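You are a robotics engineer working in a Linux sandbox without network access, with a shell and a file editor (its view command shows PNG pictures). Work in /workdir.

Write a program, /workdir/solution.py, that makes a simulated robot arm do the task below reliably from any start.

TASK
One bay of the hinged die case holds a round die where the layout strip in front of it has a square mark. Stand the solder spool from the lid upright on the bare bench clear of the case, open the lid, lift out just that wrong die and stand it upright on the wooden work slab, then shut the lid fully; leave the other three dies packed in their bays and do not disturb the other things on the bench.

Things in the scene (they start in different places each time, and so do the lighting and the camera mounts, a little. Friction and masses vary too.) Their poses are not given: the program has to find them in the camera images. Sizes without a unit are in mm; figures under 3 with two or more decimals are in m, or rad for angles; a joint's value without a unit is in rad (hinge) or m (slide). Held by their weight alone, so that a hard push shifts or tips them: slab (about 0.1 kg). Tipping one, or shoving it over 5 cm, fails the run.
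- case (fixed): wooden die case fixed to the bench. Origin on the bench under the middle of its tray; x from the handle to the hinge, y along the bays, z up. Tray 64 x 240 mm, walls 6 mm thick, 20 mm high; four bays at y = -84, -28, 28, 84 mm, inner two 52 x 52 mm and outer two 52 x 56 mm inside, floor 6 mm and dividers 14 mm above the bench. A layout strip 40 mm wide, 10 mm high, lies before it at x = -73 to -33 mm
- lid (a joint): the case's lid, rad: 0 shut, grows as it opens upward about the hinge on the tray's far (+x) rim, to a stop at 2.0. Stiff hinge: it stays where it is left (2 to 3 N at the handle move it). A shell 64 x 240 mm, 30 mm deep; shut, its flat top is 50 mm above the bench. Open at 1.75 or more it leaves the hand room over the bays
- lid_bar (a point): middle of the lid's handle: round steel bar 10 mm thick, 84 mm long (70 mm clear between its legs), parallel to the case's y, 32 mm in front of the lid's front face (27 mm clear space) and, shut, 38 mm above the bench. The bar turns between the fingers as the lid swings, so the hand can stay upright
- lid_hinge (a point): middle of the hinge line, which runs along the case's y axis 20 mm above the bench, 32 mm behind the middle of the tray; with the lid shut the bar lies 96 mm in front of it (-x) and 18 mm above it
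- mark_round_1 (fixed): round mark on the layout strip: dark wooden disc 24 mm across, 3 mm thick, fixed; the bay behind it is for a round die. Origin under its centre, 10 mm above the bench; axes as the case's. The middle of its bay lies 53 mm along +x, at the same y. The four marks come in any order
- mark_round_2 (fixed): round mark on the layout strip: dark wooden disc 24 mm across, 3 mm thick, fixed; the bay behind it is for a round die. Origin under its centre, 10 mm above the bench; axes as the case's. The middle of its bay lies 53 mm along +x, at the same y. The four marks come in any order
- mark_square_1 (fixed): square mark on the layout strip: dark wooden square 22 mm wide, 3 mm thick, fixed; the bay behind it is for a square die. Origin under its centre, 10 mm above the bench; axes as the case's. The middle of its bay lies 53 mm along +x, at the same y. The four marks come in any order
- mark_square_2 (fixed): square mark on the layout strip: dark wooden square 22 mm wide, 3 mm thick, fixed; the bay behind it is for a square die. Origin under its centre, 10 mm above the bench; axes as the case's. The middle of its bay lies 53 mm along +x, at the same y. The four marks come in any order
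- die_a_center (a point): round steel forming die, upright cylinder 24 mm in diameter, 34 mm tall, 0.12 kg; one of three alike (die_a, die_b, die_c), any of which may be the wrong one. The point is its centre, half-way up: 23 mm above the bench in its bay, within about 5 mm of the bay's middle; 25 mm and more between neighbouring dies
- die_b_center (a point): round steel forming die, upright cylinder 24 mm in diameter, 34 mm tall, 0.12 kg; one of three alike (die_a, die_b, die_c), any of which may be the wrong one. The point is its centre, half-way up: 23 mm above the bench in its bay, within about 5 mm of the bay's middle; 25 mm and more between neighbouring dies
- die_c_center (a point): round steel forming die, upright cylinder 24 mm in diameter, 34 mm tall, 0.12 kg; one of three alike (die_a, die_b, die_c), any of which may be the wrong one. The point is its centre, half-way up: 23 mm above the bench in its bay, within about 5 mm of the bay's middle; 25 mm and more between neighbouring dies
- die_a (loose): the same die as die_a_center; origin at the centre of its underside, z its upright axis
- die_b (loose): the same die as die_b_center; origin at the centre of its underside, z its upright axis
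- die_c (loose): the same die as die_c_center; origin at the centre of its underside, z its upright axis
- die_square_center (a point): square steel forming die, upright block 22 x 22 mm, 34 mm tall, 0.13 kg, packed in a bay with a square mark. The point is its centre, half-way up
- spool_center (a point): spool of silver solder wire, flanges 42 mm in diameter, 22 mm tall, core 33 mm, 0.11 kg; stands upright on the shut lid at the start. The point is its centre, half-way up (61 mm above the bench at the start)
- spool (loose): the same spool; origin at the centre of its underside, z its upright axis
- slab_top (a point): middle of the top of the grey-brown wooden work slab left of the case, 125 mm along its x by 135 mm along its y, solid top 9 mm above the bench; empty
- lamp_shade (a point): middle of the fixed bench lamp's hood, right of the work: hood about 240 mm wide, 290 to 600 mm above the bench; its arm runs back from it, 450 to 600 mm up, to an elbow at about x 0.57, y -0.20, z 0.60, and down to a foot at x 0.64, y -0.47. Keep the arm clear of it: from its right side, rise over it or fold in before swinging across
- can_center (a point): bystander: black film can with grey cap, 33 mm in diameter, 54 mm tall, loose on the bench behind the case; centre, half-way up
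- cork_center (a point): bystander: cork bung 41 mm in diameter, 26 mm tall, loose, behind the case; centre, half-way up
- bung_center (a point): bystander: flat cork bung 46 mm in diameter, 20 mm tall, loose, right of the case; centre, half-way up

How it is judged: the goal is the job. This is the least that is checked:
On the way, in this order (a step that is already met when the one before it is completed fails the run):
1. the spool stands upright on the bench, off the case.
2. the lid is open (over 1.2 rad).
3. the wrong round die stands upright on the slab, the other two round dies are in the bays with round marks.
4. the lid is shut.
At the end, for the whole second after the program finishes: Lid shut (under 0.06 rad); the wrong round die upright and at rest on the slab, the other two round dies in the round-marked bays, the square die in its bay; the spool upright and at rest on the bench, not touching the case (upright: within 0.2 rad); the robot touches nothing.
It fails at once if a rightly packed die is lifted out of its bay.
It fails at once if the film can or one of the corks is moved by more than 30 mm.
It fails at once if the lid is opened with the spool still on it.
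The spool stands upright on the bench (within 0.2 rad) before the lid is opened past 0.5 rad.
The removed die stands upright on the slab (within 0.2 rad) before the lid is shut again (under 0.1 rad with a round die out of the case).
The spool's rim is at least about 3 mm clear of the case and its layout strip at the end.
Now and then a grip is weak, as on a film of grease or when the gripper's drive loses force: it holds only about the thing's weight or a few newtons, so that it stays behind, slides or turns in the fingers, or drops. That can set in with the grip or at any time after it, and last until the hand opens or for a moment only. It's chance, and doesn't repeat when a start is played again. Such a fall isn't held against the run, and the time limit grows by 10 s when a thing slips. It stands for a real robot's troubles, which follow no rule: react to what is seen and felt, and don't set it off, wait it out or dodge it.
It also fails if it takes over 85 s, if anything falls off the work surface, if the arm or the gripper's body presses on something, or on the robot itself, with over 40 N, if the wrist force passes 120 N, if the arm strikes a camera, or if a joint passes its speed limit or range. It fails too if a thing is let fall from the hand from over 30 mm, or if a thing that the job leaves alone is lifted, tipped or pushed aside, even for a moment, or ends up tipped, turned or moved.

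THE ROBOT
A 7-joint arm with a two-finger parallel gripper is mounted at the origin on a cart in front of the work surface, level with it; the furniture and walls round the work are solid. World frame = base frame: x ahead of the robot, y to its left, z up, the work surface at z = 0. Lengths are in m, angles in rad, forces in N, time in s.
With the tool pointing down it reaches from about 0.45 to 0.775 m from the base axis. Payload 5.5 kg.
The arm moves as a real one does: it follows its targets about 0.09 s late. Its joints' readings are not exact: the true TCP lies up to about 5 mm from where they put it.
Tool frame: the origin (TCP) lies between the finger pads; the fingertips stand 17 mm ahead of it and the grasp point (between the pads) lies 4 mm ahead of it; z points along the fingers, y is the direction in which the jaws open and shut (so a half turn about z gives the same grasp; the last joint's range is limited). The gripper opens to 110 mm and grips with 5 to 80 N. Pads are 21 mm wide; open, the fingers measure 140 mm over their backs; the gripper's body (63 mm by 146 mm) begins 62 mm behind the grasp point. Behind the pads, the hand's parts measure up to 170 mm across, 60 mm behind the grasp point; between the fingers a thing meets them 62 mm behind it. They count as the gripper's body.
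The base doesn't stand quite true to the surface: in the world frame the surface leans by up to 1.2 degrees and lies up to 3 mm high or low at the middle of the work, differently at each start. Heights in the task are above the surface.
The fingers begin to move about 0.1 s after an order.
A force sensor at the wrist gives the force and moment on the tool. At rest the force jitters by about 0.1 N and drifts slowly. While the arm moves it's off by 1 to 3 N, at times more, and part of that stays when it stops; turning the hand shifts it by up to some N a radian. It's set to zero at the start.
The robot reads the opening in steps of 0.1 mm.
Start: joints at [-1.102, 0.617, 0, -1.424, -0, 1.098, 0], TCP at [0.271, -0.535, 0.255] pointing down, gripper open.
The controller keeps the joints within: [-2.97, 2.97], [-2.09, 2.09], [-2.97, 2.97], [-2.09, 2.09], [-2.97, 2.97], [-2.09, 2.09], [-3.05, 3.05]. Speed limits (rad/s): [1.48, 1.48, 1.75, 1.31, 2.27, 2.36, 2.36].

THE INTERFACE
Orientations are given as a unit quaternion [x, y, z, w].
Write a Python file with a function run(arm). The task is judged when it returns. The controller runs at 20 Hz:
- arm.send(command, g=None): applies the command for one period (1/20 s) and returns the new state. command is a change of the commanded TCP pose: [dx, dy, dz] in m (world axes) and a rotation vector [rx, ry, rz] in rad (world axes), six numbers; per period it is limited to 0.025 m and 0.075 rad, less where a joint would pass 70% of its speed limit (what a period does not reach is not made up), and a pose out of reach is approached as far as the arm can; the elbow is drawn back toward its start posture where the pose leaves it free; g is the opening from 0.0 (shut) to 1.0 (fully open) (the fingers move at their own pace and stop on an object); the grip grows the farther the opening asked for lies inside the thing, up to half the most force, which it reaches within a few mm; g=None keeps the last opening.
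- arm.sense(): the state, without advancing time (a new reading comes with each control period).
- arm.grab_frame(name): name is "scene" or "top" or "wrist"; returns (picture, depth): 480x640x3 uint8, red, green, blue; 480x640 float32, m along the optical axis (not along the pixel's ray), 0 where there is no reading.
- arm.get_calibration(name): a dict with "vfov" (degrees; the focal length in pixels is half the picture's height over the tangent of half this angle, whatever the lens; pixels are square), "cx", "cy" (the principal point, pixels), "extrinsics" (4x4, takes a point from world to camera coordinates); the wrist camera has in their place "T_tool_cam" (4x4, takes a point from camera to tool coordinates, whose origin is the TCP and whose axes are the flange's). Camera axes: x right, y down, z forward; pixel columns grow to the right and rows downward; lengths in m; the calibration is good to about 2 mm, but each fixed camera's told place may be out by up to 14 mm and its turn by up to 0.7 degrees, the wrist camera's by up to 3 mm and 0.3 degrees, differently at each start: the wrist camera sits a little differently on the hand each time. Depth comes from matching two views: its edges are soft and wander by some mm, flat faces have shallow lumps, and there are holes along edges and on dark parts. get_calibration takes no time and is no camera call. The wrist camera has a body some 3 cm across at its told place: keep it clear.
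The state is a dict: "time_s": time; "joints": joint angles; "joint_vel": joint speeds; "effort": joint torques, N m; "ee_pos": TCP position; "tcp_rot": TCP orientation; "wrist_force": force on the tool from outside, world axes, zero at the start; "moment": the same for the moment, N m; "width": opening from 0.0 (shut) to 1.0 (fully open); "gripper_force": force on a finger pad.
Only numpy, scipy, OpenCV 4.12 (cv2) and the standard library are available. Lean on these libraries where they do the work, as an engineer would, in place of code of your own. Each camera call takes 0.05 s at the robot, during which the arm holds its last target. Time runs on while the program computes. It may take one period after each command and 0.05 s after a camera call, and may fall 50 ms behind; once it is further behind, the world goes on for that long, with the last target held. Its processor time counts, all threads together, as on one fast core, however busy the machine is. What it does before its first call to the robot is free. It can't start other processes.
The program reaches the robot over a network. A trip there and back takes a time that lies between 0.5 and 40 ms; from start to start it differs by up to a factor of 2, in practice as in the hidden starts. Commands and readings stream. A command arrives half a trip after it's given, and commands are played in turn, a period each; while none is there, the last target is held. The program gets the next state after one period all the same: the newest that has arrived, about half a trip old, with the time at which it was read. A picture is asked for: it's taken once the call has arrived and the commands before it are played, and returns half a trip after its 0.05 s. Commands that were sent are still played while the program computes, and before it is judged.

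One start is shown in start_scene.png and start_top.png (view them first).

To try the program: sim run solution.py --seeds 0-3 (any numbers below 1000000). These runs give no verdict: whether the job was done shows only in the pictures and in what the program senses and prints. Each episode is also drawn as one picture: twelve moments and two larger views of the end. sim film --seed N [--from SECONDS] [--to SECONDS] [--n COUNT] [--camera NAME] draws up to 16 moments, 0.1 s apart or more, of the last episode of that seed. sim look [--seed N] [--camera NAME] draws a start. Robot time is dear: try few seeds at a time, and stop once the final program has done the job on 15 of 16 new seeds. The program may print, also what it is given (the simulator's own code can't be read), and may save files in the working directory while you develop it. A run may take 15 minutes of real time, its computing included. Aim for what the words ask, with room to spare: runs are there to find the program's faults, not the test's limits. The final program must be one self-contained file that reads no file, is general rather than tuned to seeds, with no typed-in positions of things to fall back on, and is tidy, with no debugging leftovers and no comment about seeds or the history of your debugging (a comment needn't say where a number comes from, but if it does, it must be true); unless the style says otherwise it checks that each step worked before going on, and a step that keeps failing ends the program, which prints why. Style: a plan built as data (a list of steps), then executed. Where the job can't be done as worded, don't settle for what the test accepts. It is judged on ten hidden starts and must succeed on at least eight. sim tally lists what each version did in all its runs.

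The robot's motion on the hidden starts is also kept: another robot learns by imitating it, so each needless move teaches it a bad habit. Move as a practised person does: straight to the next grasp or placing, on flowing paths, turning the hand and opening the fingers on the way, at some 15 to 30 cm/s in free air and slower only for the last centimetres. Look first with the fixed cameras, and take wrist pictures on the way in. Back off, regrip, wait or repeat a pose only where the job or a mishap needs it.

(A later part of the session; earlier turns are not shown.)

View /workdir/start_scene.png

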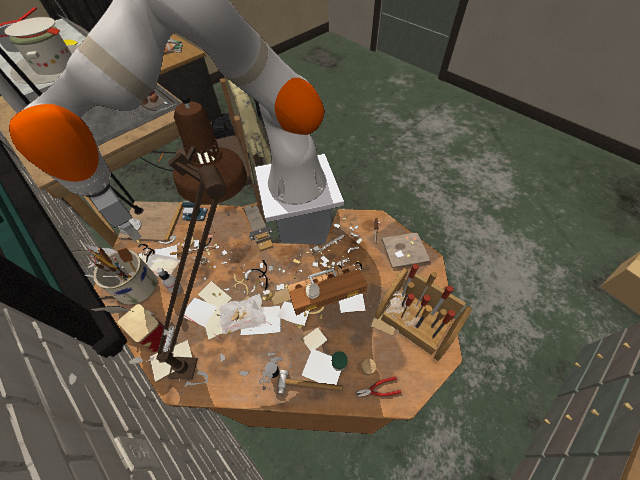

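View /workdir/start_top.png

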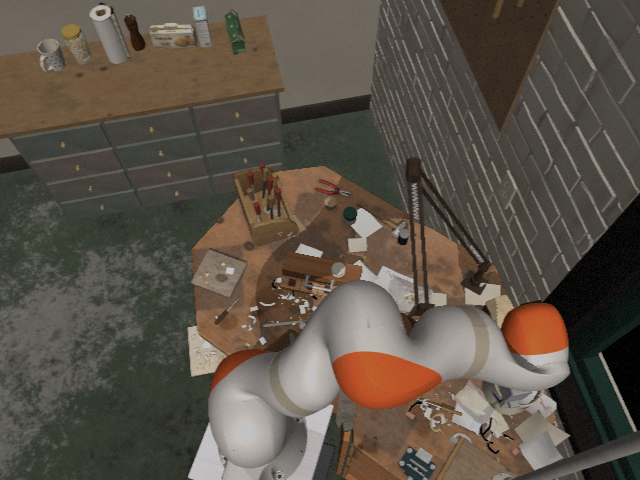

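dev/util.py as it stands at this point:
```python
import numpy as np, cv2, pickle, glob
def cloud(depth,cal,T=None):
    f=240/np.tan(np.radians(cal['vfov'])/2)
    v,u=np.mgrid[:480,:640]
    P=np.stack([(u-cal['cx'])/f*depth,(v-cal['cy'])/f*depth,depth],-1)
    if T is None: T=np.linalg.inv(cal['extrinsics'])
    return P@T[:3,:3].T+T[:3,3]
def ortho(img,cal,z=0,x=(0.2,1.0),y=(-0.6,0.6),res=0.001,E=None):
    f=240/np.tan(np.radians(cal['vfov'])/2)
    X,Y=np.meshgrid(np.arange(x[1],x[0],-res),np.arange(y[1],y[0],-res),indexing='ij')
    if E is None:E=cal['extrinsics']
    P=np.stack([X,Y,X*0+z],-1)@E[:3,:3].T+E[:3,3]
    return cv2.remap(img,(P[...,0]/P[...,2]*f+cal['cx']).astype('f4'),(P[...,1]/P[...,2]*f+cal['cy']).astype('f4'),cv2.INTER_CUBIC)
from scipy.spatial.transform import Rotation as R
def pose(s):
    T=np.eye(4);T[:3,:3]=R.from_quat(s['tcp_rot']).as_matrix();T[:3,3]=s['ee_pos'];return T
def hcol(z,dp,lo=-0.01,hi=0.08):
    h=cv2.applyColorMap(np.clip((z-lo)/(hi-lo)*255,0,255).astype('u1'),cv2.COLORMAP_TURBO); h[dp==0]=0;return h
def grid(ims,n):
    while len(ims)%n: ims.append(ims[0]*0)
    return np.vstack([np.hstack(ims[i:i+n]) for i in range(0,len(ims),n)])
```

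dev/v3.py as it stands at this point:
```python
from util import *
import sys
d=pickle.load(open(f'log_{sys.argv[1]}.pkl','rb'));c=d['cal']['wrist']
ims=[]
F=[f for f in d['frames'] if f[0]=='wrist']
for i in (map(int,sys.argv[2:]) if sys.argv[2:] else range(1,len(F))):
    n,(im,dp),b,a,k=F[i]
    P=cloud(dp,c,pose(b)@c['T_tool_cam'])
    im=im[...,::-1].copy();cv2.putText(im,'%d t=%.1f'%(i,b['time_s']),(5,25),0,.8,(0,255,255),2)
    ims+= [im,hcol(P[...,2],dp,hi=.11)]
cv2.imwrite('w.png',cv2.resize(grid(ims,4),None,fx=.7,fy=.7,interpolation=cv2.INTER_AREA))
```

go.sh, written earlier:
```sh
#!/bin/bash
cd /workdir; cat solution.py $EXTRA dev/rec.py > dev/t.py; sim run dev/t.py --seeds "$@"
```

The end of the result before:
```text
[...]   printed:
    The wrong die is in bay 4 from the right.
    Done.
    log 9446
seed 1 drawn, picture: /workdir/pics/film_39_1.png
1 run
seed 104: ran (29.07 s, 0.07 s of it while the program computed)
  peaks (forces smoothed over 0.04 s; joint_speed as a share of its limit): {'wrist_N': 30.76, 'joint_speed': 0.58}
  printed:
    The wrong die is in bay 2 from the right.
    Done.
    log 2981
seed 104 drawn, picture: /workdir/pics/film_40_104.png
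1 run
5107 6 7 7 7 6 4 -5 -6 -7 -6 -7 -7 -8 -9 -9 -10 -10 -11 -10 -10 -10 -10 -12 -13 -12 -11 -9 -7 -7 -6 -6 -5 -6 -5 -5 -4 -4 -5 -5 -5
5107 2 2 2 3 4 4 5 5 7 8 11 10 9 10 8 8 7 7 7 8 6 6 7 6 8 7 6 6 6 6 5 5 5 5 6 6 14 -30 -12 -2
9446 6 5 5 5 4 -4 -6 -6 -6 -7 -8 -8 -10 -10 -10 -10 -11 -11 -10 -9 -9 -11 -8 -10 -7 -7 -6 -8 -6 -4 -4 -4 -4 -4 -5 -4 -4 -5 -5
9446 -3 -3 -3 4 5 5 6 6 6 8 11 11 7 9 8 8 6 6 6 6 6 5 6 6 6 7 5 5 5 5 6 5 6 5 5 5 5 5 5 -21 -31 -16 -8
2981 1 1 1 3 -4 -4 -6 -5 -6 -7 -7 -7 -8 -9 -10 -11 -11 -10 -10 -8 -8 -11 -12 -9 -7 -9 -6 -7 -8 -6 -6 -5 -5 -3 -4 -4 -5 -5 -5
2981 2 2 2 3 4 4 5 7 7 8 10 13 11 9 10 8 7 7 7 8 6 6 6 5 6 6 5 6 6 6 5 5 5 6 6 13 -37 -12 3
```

```bash
cd /workdir; sed -n '1,/^class Stroke/p' solution.py; awk 'length>100' solution.py; grep -n print solution.py
```

```text
"""Take the wrongly packed round die out of the hinged die case.

The job is the list PLAN at the end of the file.  Each step checks its own result and is tried
again, from what the cameras then see, if it did not work.  Lengths are in m, angles in rad.
Once the case is found, all places are given in its frame, whose z = 0 is the bench.
"""
from collections import deque, namedtuple
from dataclasses import dataclass, field

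import cv2
import numpy as np
from scipy.optimize import least_squares
from scipy.spatial import cKDTree
from scipy.spatial.transform import Rotation

cv2.setNumThreads(1)

UP = np.array([0.0, 0.0, 1.0])

# ---- The robot
PERIOD = 0.05
MAX_OPENING = 0.110
TIP = 0.017                       # fingertips ahead of the TCP
PAD_CORNERS = np.array([[x, y, z] for x in (-0.0105, 0.0105) for y in (0, 0.003)
                        for z in (-0.0095, TIP)])
SHOULDER_HEIGHT, UPPER_ARM, FOREARM, HAND_LENGTH = 0.36, 0.42, 0.40, 0.267
JOINT_RATES = 0.58 * np.array([1.48, 1.48, 1.31, 2.36, 2.36])     # joints 1, 2, 4, 6, 7
FAST, CARRY, APPROACH, CREEP = 0.28, 0.20, 0.15, 0.010    # m/s
TURN_RATE, LEAN_RATE = 1.35, 0.7   # rad/s
LEAN_RANGE = (-0.5, 1.25)         # within which the hand and its camera clear the bench
BUMP_FORCE, TOUCH_FORCE, SHUT_FORCE = 30.0, 4.0, 9.0
SIDE_STIFFNESS = 9000.0           # N/m of the hand against the handle
GIVE = 0.0004                     # m/s per N with which the hand yields to the hinge
ALONG, ACROSS = 0.0, -np.pi / 2   # hand headings: jaws along the case's y, or along its x

# ---- The things
LID_SIZE, LID_TOP = (0.064, 0.240), 0.050
HINGE = np.array([0.032, 0.020])                # (x, z)
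BAR_REACH, BAR_RISE = np.hypot(0.096, 0.018), np.arctan2(0.018, 0.096)
BAR_RADIUS, BAR_ROLLS_UNTIL, BAR_OPENING = 0.005, 1.05, 0.020
LID_OPEN, LID_OPEN_ENOUGH, LID_SHUT_ENOUGH = 1.90, 1.75, 0.035
BAYS, BAY_FLOOR, WALL_TOP = (-0.084, -0.028, 0.028, 0.084), 0.006, 0.020
MARK_X, MARK_TOP = -0.053, 0.013
SLAB_SIZE, SLAB_TOP = (0.125, 0.135), 0.009
OVER_LAMP = 0.65                  # TCP height at which the fingers clear the lamp
LEFT_OF_LAMP = -0.08              # least world y at which the arm may work beside the lamp
OVERVIEW_HEIGHT = 0.41


class StepFailed(Exception):
    """A step did not work; the message says why."""


@dataclass
class Thing:
    """A round thing that is to be stood somewhere else."""
    name: str
    radius: float
    height: float
    grip_depth: float             # how far the fingertips go below its top
    opening: float                # jaw opening for taking and releasing it
    heading: float                # of the hand that takes it
    leeway: float                 # how far from its goal it may stand
    base: np.ndarray = None       # centre of its underside, as last known
    axis: np.ndarray = field(default_factory=UP.copy)
    goal: np.ndarray = None
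    grasp: np.ndarray = None      # TCP place for taking it, planned after a mishap

    @property
    def centre(self):
        return self.base + self.axis * self.height / 2

    @property
    def tilt(self):
        return np.arccos(np.clip(self.axis[2], -1, 1))

    @property
    def bottom(self):
        """Height of its lowest point."""
        return (self.centre[2] - self.height / 2 * abs(np.cos(self.tilt))
                - self.radius * np.sin(self.tilt))

    @property
    def at_goal(self):
        offset = self.base - self.goal
        return self.tilt == 0 and np.hypot(*offset[:2]) < self.leeway and abs(offset[2]) < 0.005


# ======================================================================== geometry

def transform(frame, points):
    return np.asarray(points) @ frame[:3, :3].T + frame[:3, 3]


def planar_frame(x, y, yaw, z=0.0):
    frame = np.eye(4)
    frame[:3, :3] = Rotation.from_euler("z", yaw).as_matrix()
    frame[:3, 3] = x, y, z
    return frame


def heading_of(frame):
    return np.arctan2(frame[1, 0], frame[0, 0])


def raised(point, dz):
    return np.asarray(point, float) + [0, 0, dz]


def at_height(point, z):
    return np.array([point[0], point[1], z])


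def bar_position(angle):
    """Middle of the lid's handle at a lid angle."""
    return np.array([HINGE[0] - BAR_REACH * np.cos(angle + BAR_RISE), 0,
                     HINGE[1] + BAR_REACH * np.sin(angle + BAR_RISE)])


def lid_angle(bar):
    return np.arctan2(bar[2] - HINGE[1], HINGE[0] - bar[0]) - BAR_RISE


def rectangle_distance(x, y, size):
    """Signed distance from the outline of a centred rectangle, negative inside."""
    return np.maximum(np.abs(x) - size[0] / 2, np.abs(y) - size[1] / 2)


def cylinder_distance(points, centre, axis, thing):
    """Signed distance from the surface of a thing in the given pose, negative inside."""
    along = (points - centre) @ axis
    across = np.linalg.norm(points - centre - along[:, None] * axis, axis=1)
    return np.maximum(across - thing.radius, np.abs(along) - thing.height / 2)


def hand_rotation(heading, lean):
    """Turn of the hand from upright at heading 0.  A lean lifts the camera's side."""
    return Rotation.from_euler("ZY", [heading, -lean])


def hand_fits(points, tcp, heading, opening):
    """Whether the upright hand can come down to a place without meeting any of the points."""
    x, y, z = hand_rotation(heading, 0).inv().apply(points - tcp).T
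    fingers = ((np.abs(x) < 0.013) & (np.abs(y) > opening / 2 - 0.001)
               & (np.abs(y) < opening / 2 + 0.017) & (z > -TIP - 0.001))
    body = (np.abs(x) < 0.038) & (np.abs(y) < 0.09) & (z > 0.05)
    camera = (np.hypot(x - 0.073, y) < 0.03) & (z > 0.09)
    return np.count_nonzero(fingers | body | camera) < 4


# ======================================================================== vision

PlanView = namedtuple("PlanView", "x y height colour")


class View:
    """A colour and depth picture with the pose of the camera that took it."""

    def __init__(self, colour, depth, calibration, pose):
        self.colour, self.depth, self.pose = colour, depth, pose
        self.focal = depth.shape[0] / 2 / np.tan(np.radians(calibration["vfov"]) / 2)
        self.centre = np.array([calibration["cx"], calibration["cy"]])
        holes = (depth <= 0).astype(np.uint8)
        _, nearest = cv2.distanceTransformWithLabels(holes, cv2.DIST_L1, 3,
                                                     labelType=cv2.DIST_LABEL_PIXEL)
        self.filled = depth[holes == 0][nearest - 1]

    def project(self, camera_points):
        return camera_points[..., :2] / camera_points[..., 2:] * self.focal + self.centre

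    def cloud(self, frame, stride):
        """The measured points in a frame, without the smear along steep depth edges."""
        kernel = np.ones((3, 3), np.uint8)
        jump = cv2.morphologyEx(self.filled, cv2.MORPH_GRADIENT, kernel)
        good = ((self.depth > 0) & (jump < 0.02 * self.depth))[::stride, ::stride]
        v, u = np.nonzero(good)
        z = self.depth[::stride, ::stride][good]
        rays = (np.c_[u, v] * stride - self.centre) / self.focal
        return transform(np.linalg.inv(frame) @ self.pose, np.c_[rays * z[:, None], z])

    def plan(self, frame, level, centre, half_size, cell):
        """A grid on the plane z = level, with the height and colour seen toward each cell."""
        x, y = np.meshgrid(*(c + np.arange(-round(h / cell), round(h / cell) + 1) * cell
                             for c, h in zip(centre, half_size)), indexing="ij")
        points = transform(np.linalg.inv(self.pose) @ frame, np.dstack([x, y, 0 * x + level]))
        pixels = self.project(points).astype(np.float32)
        depth = cv2.remap(self.filled, pixels, None, cv2.INTER_NEAREST, borderValue=np.nan)
        eye = (np.linalg.inv(frame) @ self.pose)[2, 3]
        height = eye + (level - eye) * depth / points[..., 2]
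        return PlanView(x, y, height, cv2.remap(self.colour, pixels, None, cv2.INTER_LINEAR))


def camera_shift(view, opening):
    """How far the wrist camera sits from its told place, from where it sees the black pads.

    The view's pose is the told one in the tool frame.
    """
    darkness = -np.log(np.clip(view.colour.max(axis=2), 25, 90).astype(np.float32))
    pads = [(PAD_CORNERS + [0, opening / 2, 0]) * [1, side, 1] for side in (-1, 1)]

    def pixels(pad, shift):
        return view.project(transform(np.linalg.inv(view.pose), pad - shift))

    seen, border, search = [], 5, 25
    for pad in pads:
        told = pixels(pad, np.zeros(3))
        corner = told.min(axis=0).astype(int) - border
        w, h = told.max(axis=0).astype(int) + border - corner
        template = np.zeros((h, w), np.uint8)
        hull = cv2.convexHull(np.round((told - corner) * 16).astype(np.int32))
        cv2.fillConvexPoly(template, hull, 1, shift=4)
        u, v = corner - search
        match = cv2.matchTemplate(darkness[v:v + h + 2 * search, u:u + w + 2 * search],
                                  template.astype(np.float32), cv2.TM_CCOEFF_NORMED)
        _, score, _, best = cv2.minMaxLoc(match)
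        if score < 0.6:
            return np.zeros(3)
        seen.append(told.mean(axis=0) + best - search)
    fit = least_squares(lambda mm: np.ravel([pixels(pad, mm / 1000).mean(axis=0) - place
                                             for pad, place in zip(pads, seen)]), np.zeros(3))
    return np.clip(fit.x / 1000, -0.004, 0.004)


def find_bench(view, tolerance):
    """A frame on the bench top, above or below the world's origin and headed like it."""
    points = view.cloud(np.eye(4), 5)
    reach = np.hypot(points[:, 0], points[:, 1])
    points = points[(np.abs(points[:, 2]) < 0.05) & (reach > 0.35) & (reach < 0.9)]
    if len(points) < 300:
        raise StepFailed("the bench is not in view")
    design = np.c_[points[:, :2], np.ones(len(points))]
    plane = np.array([0, 0, np.median(points[:, 2])])
    for factor in (8, 4, 3, 2, 1.5, 1, 1, 1):
        near = np.abs(points[:, 2] - design @ plane) < factor * tolerance
        plane = np.linalg.lstsq(design[near], points[near, 2], rcond=None)[0]
    frame = planar_frame(0, 0, 0, plane[2])
    frame[:3, :3] = Rotation.from_rotvec([plane[1], -plane[0], 0]).as_matrix()
    return frame


def match_shape(plan, level, tolerance, distance, extent, allowed=True):
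    """Best place for a flat top at a level whose outline has the given signed distance.

    Returns (score, x, y).  The score is 1 for a full view of such a top with lower ground all
    round it; parts that are hidden by something higher count neither way.
    """
    cell = plan.x[1, 0] - plan.x[0, 0]
    evidence = ((np.abs(plan.height - level) < tolerance).astype(np.float32)
                - (plan.height < level - tolerance))
    n = int((extent + 0.01) / cell) + 1
    d = distance(*np.mgrid[-n:n + 1, -n:n + 1] * cell)
    inside, around = d < 0, (d > 0.001) & (d < 0.009)
    kernel = (inside / inside.sum() - around / around.sum()).astype(np.float32) / 2
    score = np.where(allowed, cv2.filter2D(evidence, -1, kernel,
                                           borderType=cv2.BORDER_CONSTANT), -1)
    best = np.unravel_index(score.argmax(), score.shape)
    return score[best], plan.x[best], plan.y[best]


def outline(plan, level, tolerance):
    """Points where a top at a level falls away to lower ground."""
    def grown(mask, size):
        return cv2.dilate(mask.astype(np.uint8), np.ones((size, size), np.uint8)) > 0

    edge = ((np.abs(plan.height - level) < tolerance) & grown(plan.height < level - tolerance, 3)
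            & ~grown(plan.height > level + tolerance, 7))
    return np.c_[plan.x[edge], plan.y[edge]]


def find_rectangle(plan, level, tolerance, size, yaws):
    """Returns (score, x, y, yaw) of the best match for a rectangular top."""
    def turned(yaw):
        c, s = np.cos(yaw), np.sin(yaw)
        return lambda x, y: rectangle_distance(c * x + s * y, c * y - s * x, size)

    return max((*match_shape(plan, level, tolerance, turned(yaw), np.hypot(*size) / 2), yaw)
               for yaw in yaws)


def fit_case(view, case, reach=0.007):
    """The case's frame, refined on the outline of the shut lid, which must lie within reach.

    Its place along the bays changes only if an end of the lid is in view.
    """
    half_x, half_y = np.array(LID_SIZE) / 2
    x, y = outline(view.plan(case, LID_TOP, (0, 0), (0.05, 0.14), 0.001), LID_TOP, 0.005).T
    side = (np.abs(np.abs(x) - half_x) < reach) & (np.abs(y) < half_y - reach)
    if min(np.sum(side & (x > 0)), np.sum(side & (x < 0))) < 40:
        raise StepFailed("the lid's outline is not in view")
    shift, yaw, half_width = least_squares(
        lambda p: np.abs(x[side] - p[0] + p[1] * y[side]) - p[2], [0, 0, half_x],
        loss="cauchy", f_scale=0.001, x_scale=[1, 10, 1]).x
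    x, y = transform(np.linalg.inv(planar_frame(shift, 0, yaw)), np.c_[x, y, 0 * x]).T[:2]
    beyond = np.abs(y) - (half_y + half_width - half_x)
    end = (np.abs(x) < half_x - 0.008) & (np.abs(beyond) < reach)
    slide = np.median((beyond * np.sign(y))[end]) if end.sum() > 30 else 0
    return case @ planar_frame(shift, 0, yaw) @ planar_frame(0, slide, 0)


def locate_case(view, guess):
    """The case's frame on the bench, from a guess that is good to a few centimetres."""
    guess = find_bench(view, 0.001) @ planar_frame(*guess[:2, 3], heading_of(guess))
    plan = view.plan(guess, LID_TOP, (0, 0), (0.10, 0.19), 0.002)
    _, x, y, yaw = find_rectangle(plan, LID_TOP, 0.005, LID_SIZE, np.linspace(-0.09, 0.09, 7))
    return fit_case(view, guess @ planar_frame(x, y, yaw))


Top = namedtuple("Top", "base squareness")


def find_upright(view, frame, thing, base, reach):
    """The flat top of a thing that stands within reach of base; None if there is none.

    Its squareness is the outline's four-cornered swing in mm: under 1 for a round thing.
    """
    level, half = base[2] + thing.height, reach + thing.radius + 0.012
    plan = view.plan(frame, level, base[:2], (half, half), 0.0007)
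    score, x, y = match_shape(plan, level, 0.004, lambda x, y: np.hypot(x, y) - thing.radius,
                              thing.radius, np.hypot(plan.x - base[0], plan.y - base[1]) < reach)
    if score < 0.6:
        return None
    level = np.nanmedian(plan.height[np.hypot(plan.x - x, plan.y - y) < 0.7 * thing.radius])
    plan = view.plan(frame, level, (x, y), [thing.radius + 0.008] * 2, 0.0004)
    edge = outline(plan, level, 0.003) - (x, y)
    radius, angle = np.hypot(*edge.T), np.arctan2(edge[:, 1], edge[:, 0])
    near = np.abs(radius - thing.radius) < 0.006
    if near.sum() < 60:
        return None
    waves = np.c_[np.cos(angle), np.sin(angle), np.cos(4 * angle), np.sin(4 * angle), 0 * angle + 1]
    dx, dy, a, b, _ = np.linalg.lstsq(waves[near], radius[near], rcond=None)[0]
    return Top(np.array([x + dx, y + dy, level - thing.height]), 1000 * np.hypot(a, b))


def find_bar(view, case, tips):
    """Middle of the lid's handle at whatever angle, from points below the fingertips' height."""
    points = view.cloud(case, 2)
    points = points[(np.abs(points[:, 1]) < 0.030) & (points[:, 2] > 0.025)
                    & (points[:, 2] < tips - 0.005)][:, [0, 2]]
    points = points[np.abs(np.linalg.norm(points - HINGE, axis=1) - BAR_REACH) < 0.011]
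    stations = np.array([bar_position(a)[[0, 2]] for a in np.arange(-0.04, 2.05, 0.02)])
    near = np.linalg.norm(points - stations[:, None], axis=2) < BAR_RADIUS + 0.004
    best = near.sum(axis=1).argmax()
    points = points[near[best]]
    if len(points) < 40:
        raise StepFailed("the lid's handle is not in view")
    x, z = least_squares(lambda c: np.linalg.norm(points - c, axis=1) - BAR_RADIUS,
                         np.median(points, axis=0) - [0, 0.004], loss="soft_l1", f_scale=0.001).x
    return np.array([x, 0, z])


def read_marks(view, case):
    """For each bay, evidence that its mark is square (above 0) or round (below 0)."""
    cell = 0.0005
    angle = np.linspace(0, 2 * np.pi, 48, endpoint=False)
    rays = np.c_[np.cos(angle), np.sin(angle)]
    shapes = (0.011 / np.abs(rays).max(axis=1, keepdims=True), 0.012)
    shifts = np.mgrid[-8:9, -8:9].reshape(2, -1).T[:, None]
    evidence = []
    for y in BAYS:
        plan = view.plan(case, MARK_TOP, (MARK_X, y), (0.02, 0.02), cell)
        shade = np.log(plan.colour[..., 1] + 5.0)
        shade[~(plan.height < MARK_TOP + 0.006)] = np.nan
        scores = []
        for radius in shapes:
            inner, outer = (shade[tuple((np.round(rays * (radius + d) / cell).astype(int) + shifts
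                                         + len(shade) // 2).T)] for d in (-0.0008, 0.0008))
            scores.append(np.nan_to_num(np.clip(outer - inner, -0.7, 0.7)).mean(axis=0).max())
        evidence.append(scores[0] - scores[1])
    return np.array(evidence)


def highest_points(points, plan):
    """For each cell of a plan view, the highest of the points over it (0 if there is none)."""
    cell = plan.x[1, 0] - plan.x[0, 0]
    index = np.round((points[:, :2] - (plan.x[0, 0], plan.y[0, 0])) / cell).astype(int)
    inside = np.all((index >= 0) & (index < plan.x.shape), axis=1)
    highest = np.zeros(plan.x.shape, np.float32)
    np.maximum.at(highest, tuple(index[inside].T), points[inside, 2])
    return highest


def find_bare_spot(view, case, spool):
    """The nearest place for the spool on bare wood, with room for the hand and the open lid."""
    cell = 0.003
    plan = view.plan(case, 0, (0.05, 0), (0.3, 0.3), cell)
    flat = np.abs(plan.height) < 0.003
    warmth = np.log((plan.colour[..., 0] + 5.0) / (plan.colour[..., 1] + 5.0))
    bare = flat & (warmth > 0.55 * np.median(warmth[flat]))
    room = cv2.distanceTransform(bare.astype(np.uint8), cv2.DIST_L2, 5) * cell - spool.radius

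    points = view.cloud(case, 2)
    highest = highest_points(points[points[:, 2] < OVERVIEW_HEIGHT - 0.1], plan)
    highest[rectangle_distance(plan.x, plan.y, LID_SIZE) < 0.01] = LID_TOP

    def highest_near(half_x, half_y):
        return cv2.dilate(highest, np.ones((2 * round(half_x / cell) + 1,
                                            2 * round(half_y / cell) + 1), np.uint8))

    hand_clear = ((highest_near(0.06, 0.025) < 0.010) & (highest_near(0.10, 0.05) < 0.060)
                  & (highest_near(0.04, 0.11) < 0.10))
    world = transform(case, np.dstack([plan.x, plan.y, 0 * plan.x]))
    reach = np.hypot(world[..., 0], world[..., 1])
    behind_open_lid = plan.x > HINGE[0] + 0.06 + spool.radius
    beside_case = plan.y < -LID_SIZE[1] / 2 - 0.03 - spool.radius
    usable = (hand_clear & (behind_open_lid | beside_case) & (reach > 0.46) & (reach < 0.75)
              & (world[..., 1] > LEFT_OF_LAMP) & (room > 0))
    if not usable.any():
        raise StepFailed("there is no bare place for the spool")
    cost = np.hypot(plan.x - spool.base[0], plan.y - spool.base[1]) - 8 * np.minimum(room, 0.012)
    best = np.unravel_index(np.where(usable, cost, np.inf).argmin(), cost.shape)
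    return np.array([plan.x[best], plan.y[best], 0])


def fit_cylinder(points, thing):
    """Returns (misfit, centre, axis) of the thing's pose that best explains the points."""
    def axis_of(p):
        return np.array([np.sin(p[3]) * np.cos(p[4]), np.sin(p[3]) * np.sin(p[4]), np.cos(p[3])])

    points = points[::len(points) // 300 + 1]
    middle, top = points[:, :2].mean(axis=0), np.percentile(points[:, 2], 90)
    starts = [[*middle, top - thing.height / 2, 0.05, turn] for turn in (0, np.pi / 2)]
    starts += [[*middle, top - thing.radius, np.pi / 2, turn] for turn in np.arange(4) * np.pi / 4]
    fit = min((least_squares(lambda p: cylinder_distance(points, p[:3], axis_of(p), thing), start,
                             loss="soft_l1", f_scale=0.001, x_scale=[1, 1, 1, 50, 50], max_nfev=25)
               for start in starts), key=lambda fit: fit.cost)
    axis = axis_of(fit.x)
    return np.abs(fit.fun).mean(), fit.x[:3], axis * np.copysign(1, axis[2])


def upper_end(view, case, die, centre, axis):
    """Direction of a lying die's top: away from the dark ring near its foot."""
    side = np.cross(axis, UP) / np.linalg.norm(np.cross(axis, UP))
    along, turn = np.meshgrid(np.arange(0.006, 0.0155, 0.0004), np.linspace(-0.5, 0.5, 9))
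    surface = centre + die.radius * (np.sin(turn)[..., None] * side
                                     + np.cos(turn)[..., None] * np.cross(side, axis))

    def ring_contrast(direction):
        points = transform(np.linalg.inv(view.pose) @ case, surface + along[..., None] * direction)
        shade = cv2.remap(view.colour, view.project(points).astype(np.float32), None,
                          cv2.INTER_LINEAR).mean(axis=(0, 2))
        return np.max(np.minimum(shade[:-8], shade[8:]) / (shade[4:-4] + 1))

    return min((axis, -axis), key=ring_contrast)


# ======================================================================== motion

def arm_angles(pose):
    """Rough joints 1, 2, 4, 6 and 7, up to sign and offset, for a pose of the hand."""
    x, y, z = pose[:3] + hand_rotation(*pose[3:]).apply(UP * HAND_LENGTH)
    out, up = np.hypot(x, y), z - SHOULDER_HEIGHT
    elbow = np.arccos(np.clip((out ** 2 + up ** 2 - UPPER_ARM ** 2 - FOREARM ** 2)
                              / (2 * UPPER_ARM * FOREARM), -1, 1))
    shoulder = np.arctan2(out, up) - np.arctan2(FOREARM * np.sin(elbow),
                                                UPPER_ARM + FOREARM * np.cos(elbow))
    swing = np.arctan2(y, x)
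    return np.array([swing, shoulder, elbow, shoulder + elbow, swing - pose[3]])


class Stroke:
756:        print(f"The wrong die is in bay {wrong + 1} from the right.")
1038:                print(f"{job.hand.state['time_s']:.1f} s, {step.name}: {failure}")
1040:            print(f"Stopped: could not {step.name}.")
1043:    print("Done.")
```

```bash
cd /workdir; sed -i 's/1.35, 0.7   # rad/1.35, 0.7  # rad/' solution.py; sim run solution.py --seeds 300-307 | grep -v drawn; sim run solution.py --seeds 308-315 | grep -v drawn
```

```text
seed 300: ran (28.6 s)
  peaks (forces smoothed over 0.04 s; joint_speed as a share of its limit): {'wrist_N': 30.43, 'joint_speed': 0.58}
  printed:
    The wrong die is in bay 4 from the right.
    Done.
seed 301: ran (29.04 s)
  peaks (forces smoothed over 0.04 s; joint_speed as a share of its limit): {'wrist_N': 31.67, 'joint_speed': 0.58}
  printed:
    The wrong die is in bay 2 from the right.
    Done.
seed 302: ran (28.74 s)
  peaks (forces smoothed over 0.04 s; joint_speed as a share of its limit): {'wrist_N': 32.78, 'joint_speed': 0.58}
  printed:
    The wrong die is in bay 1 from the right.
    Done.
seed 303: ran (28.6 s)
  peaks (forces smoothed over 0.04 s; joint_speed as a share of its limit): {'wrist_N': 30.91, 'joint_speed': 0.58}
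  printed:
    The wrong die is in bay 3 from the right.
    Done.
seed 304: ran (29.4 s)
  peaks (forces smoothed over 0.04 s; joint_speed as a share of its limit): {'wrist_N': 25.13, 'joint_speed': 0.58}
  printed:
    The wrong die is in bay 2 from the right.
    Done.
seed 305: ran (28.71 s)
  peaks (forces smoothed over 0.04 s; joint_speed as a share of its limit): {'wrist_N': 32.94, 'joint_speed': 0.58}
  printed:
    The wrong die is in bay 4 from the right.
    Done.
seed 306: ran (28.9 s)
  peaks (forces smoothed over 0.04 s; joint_speed as a share of its limit): {'wrist_N': 28.76, 'joint_speed': 0.58}
  printed:
    The wrong die is in bay 1 from the right.
    Done.
seed 307: ran (28.3 s)
  peaks (forces smoothed over 0.04 s; joint_speed as a share of its limit): {'wrist_N': 33.21, 'joint_speed': 0.58}
  printed:
    The wrong die is in bay 3 from the right.
    Done.
8 run
seed 308: ran (28.64 s)
  peaks (forces smoothed over 0.04 s; joint_speed as a share of its limit): {'wrist_N': 28.36, 'joint_speed': 0.58}
  printed:
    The wrong die is in bay 3 from the right.
    Done.
seed 309: ran (31.66 s)
  peaks (forces smoothed over 0.04 s; joint_speed as a share of its limit): {'wrist_N': 31.4, 'joint_speed': 0.58}
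  printed:
    4.9 s, survey the work: there is no bare place for the spool
    The wrong die is in bay 1 from the right.
    Done.
seed 310: ran (28.91 s)
  peaks (forces smoothed over 0.04 s; joint_speed as a share of its limit): {'wrist_N': 24.85, 'joint_speed': 0.58}
  printed:
    The wrong die is in bay 2 from the right.
    Done.
seed 311: ran (28.15 s)
  peaks (forces smoothed over 0.04 s; joint_speed as a share of its limit): {'wrist_N': 30.57, 'joint_speed': 0.58}
  printed:
    The wrong die is in bay 3 from the right.
    Done.
seed 312: ran (29.13 s)
  peaks (forces smoothed over 0.04 s; joint_speed as a share of its limit): {'wrist_N': 30.42, 'joint_speed': 0.58}
  printed:
    The wrong die is in bay 2 from the right.
    Done.
seed 313: ran (29.24 s)
  peaks (forces smoothed over 0.04 s; joint_speed as a share of its limit): {'wrist_N': 27.66, 'joint_speed': 0.58}
  printed:
    The wrong die is in bay 1 from the right.
    Done.
seed 314: ran (28.25 s)
  peaks (forces smoothed over 0.04 s; joint_speed as a share of its limit): {'wrist_N': 26.15, 'joint_speed': 0.58}
  printed:
    The wrong die is in bay 4 from the right.
    Done.
seed 315: ran (28.8 s)
  peaks (forces smoothed over 0.04 s; joint_speed as a share of its limit): {'wrist_N': 31.31, 'joint_speed': 0.58}
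  printed:
    The wrong die is in bay 1 from the right.
    Done.
8 run
```

```bash
cd /workdir; for s in $(seq 300 315); do a=22; [ $s = 309 ] && a=25; sim film --seed $s --from $a --to $((a+2)).4 --n 9 --camera wrist | grep -o '/workdir.*png'; done > dev/films.txt; cat dev/films.txt | head -2; cp $(head -1 dev/films.txt) dev/w.png; python3 -c "
import cv2;print(cv2.imread('dev/w.png').shape)"
```

View /workdir/dev/w.png

```text
/workdir/pics/part_2_300.png
/workdir/pics/part_3_301.png
(900, 1200, 3)
```

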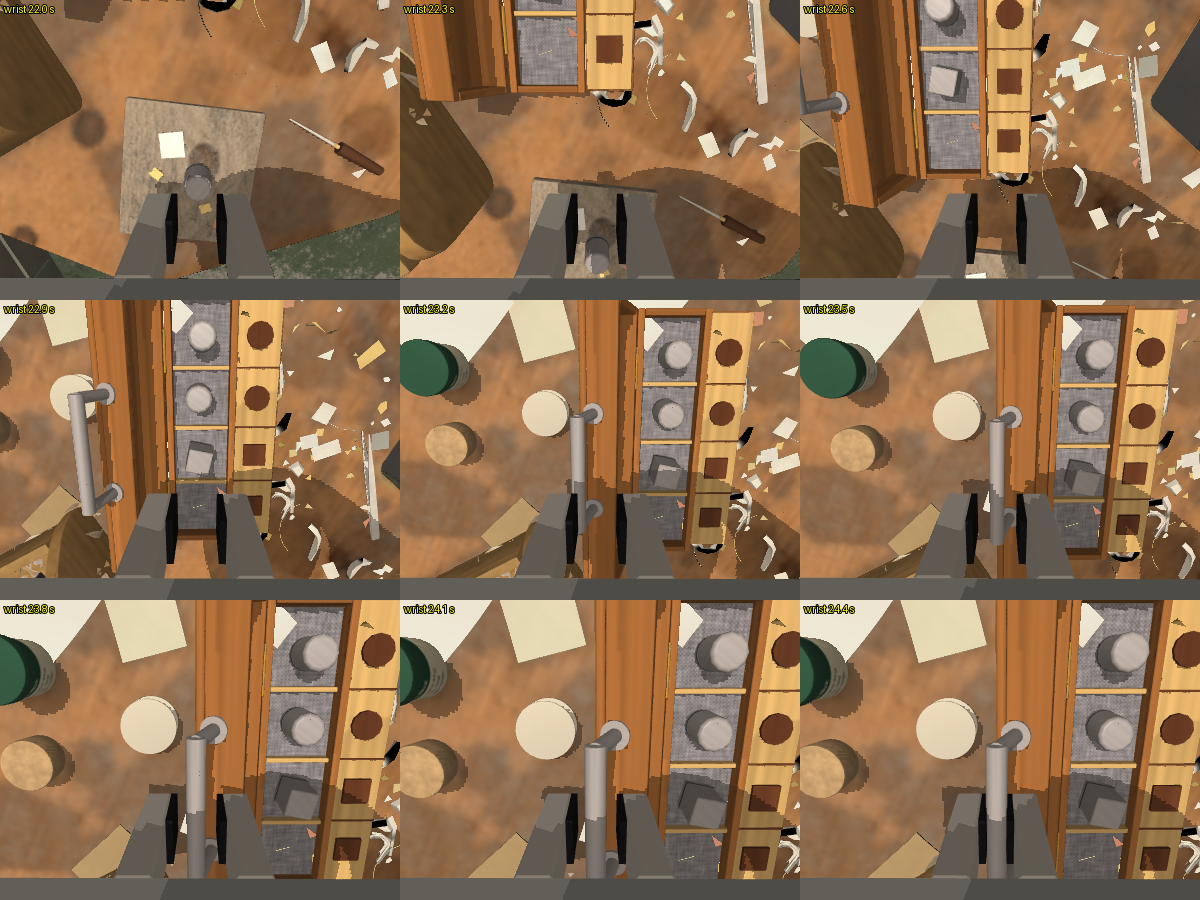

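```bash
cd /workdir/dev; python3 - <<'E'
from util import *
ims=[]
for f in open('films.txt').read().split():
    I=cv2.imread(f);s=f.split('_')[-1][:3]
    E=cv2.imread(sorted(glob.glob(f'/workdir/pics/film_*_{s}.png'))[-1])
    r=np.hstack([I[:300,:400],I[300:600,800:],cv2.resize(E[675:,:600],(400,300))]);cv2.putText(r,s,(300,30),0,1,(0,255,255),2)
    ims.append(cv2.resize(r,None,fx=.8,fy=.8,interpolation=cv2.INTER_AREA))
cv2.imwrite('all.png',grid(ims,2))
E
echo "del PLAN[3:]" > cut.py; EXTRA=dev/cut.py ./go.sh 309 | tee out.txt; python3 v3.py $(grep -o 'log [0-9]*' out.txt | cut -c5-)
```

View /workdir/dev/all.png

View /workdir/dev/w.png

```text
seed 309: ran (6.59 s, 0.06 s of it while the program computed)
  peaks (forces smoothed over 0.04 s; joint_speed as a share of its limit): {'wrist_N': 5.47, 'joint_speed': 0.58}
  printed:
    Done.
    log 0488
seed 309 drawn, picture: /workdir/pics/film_57_309.png
1 run
```

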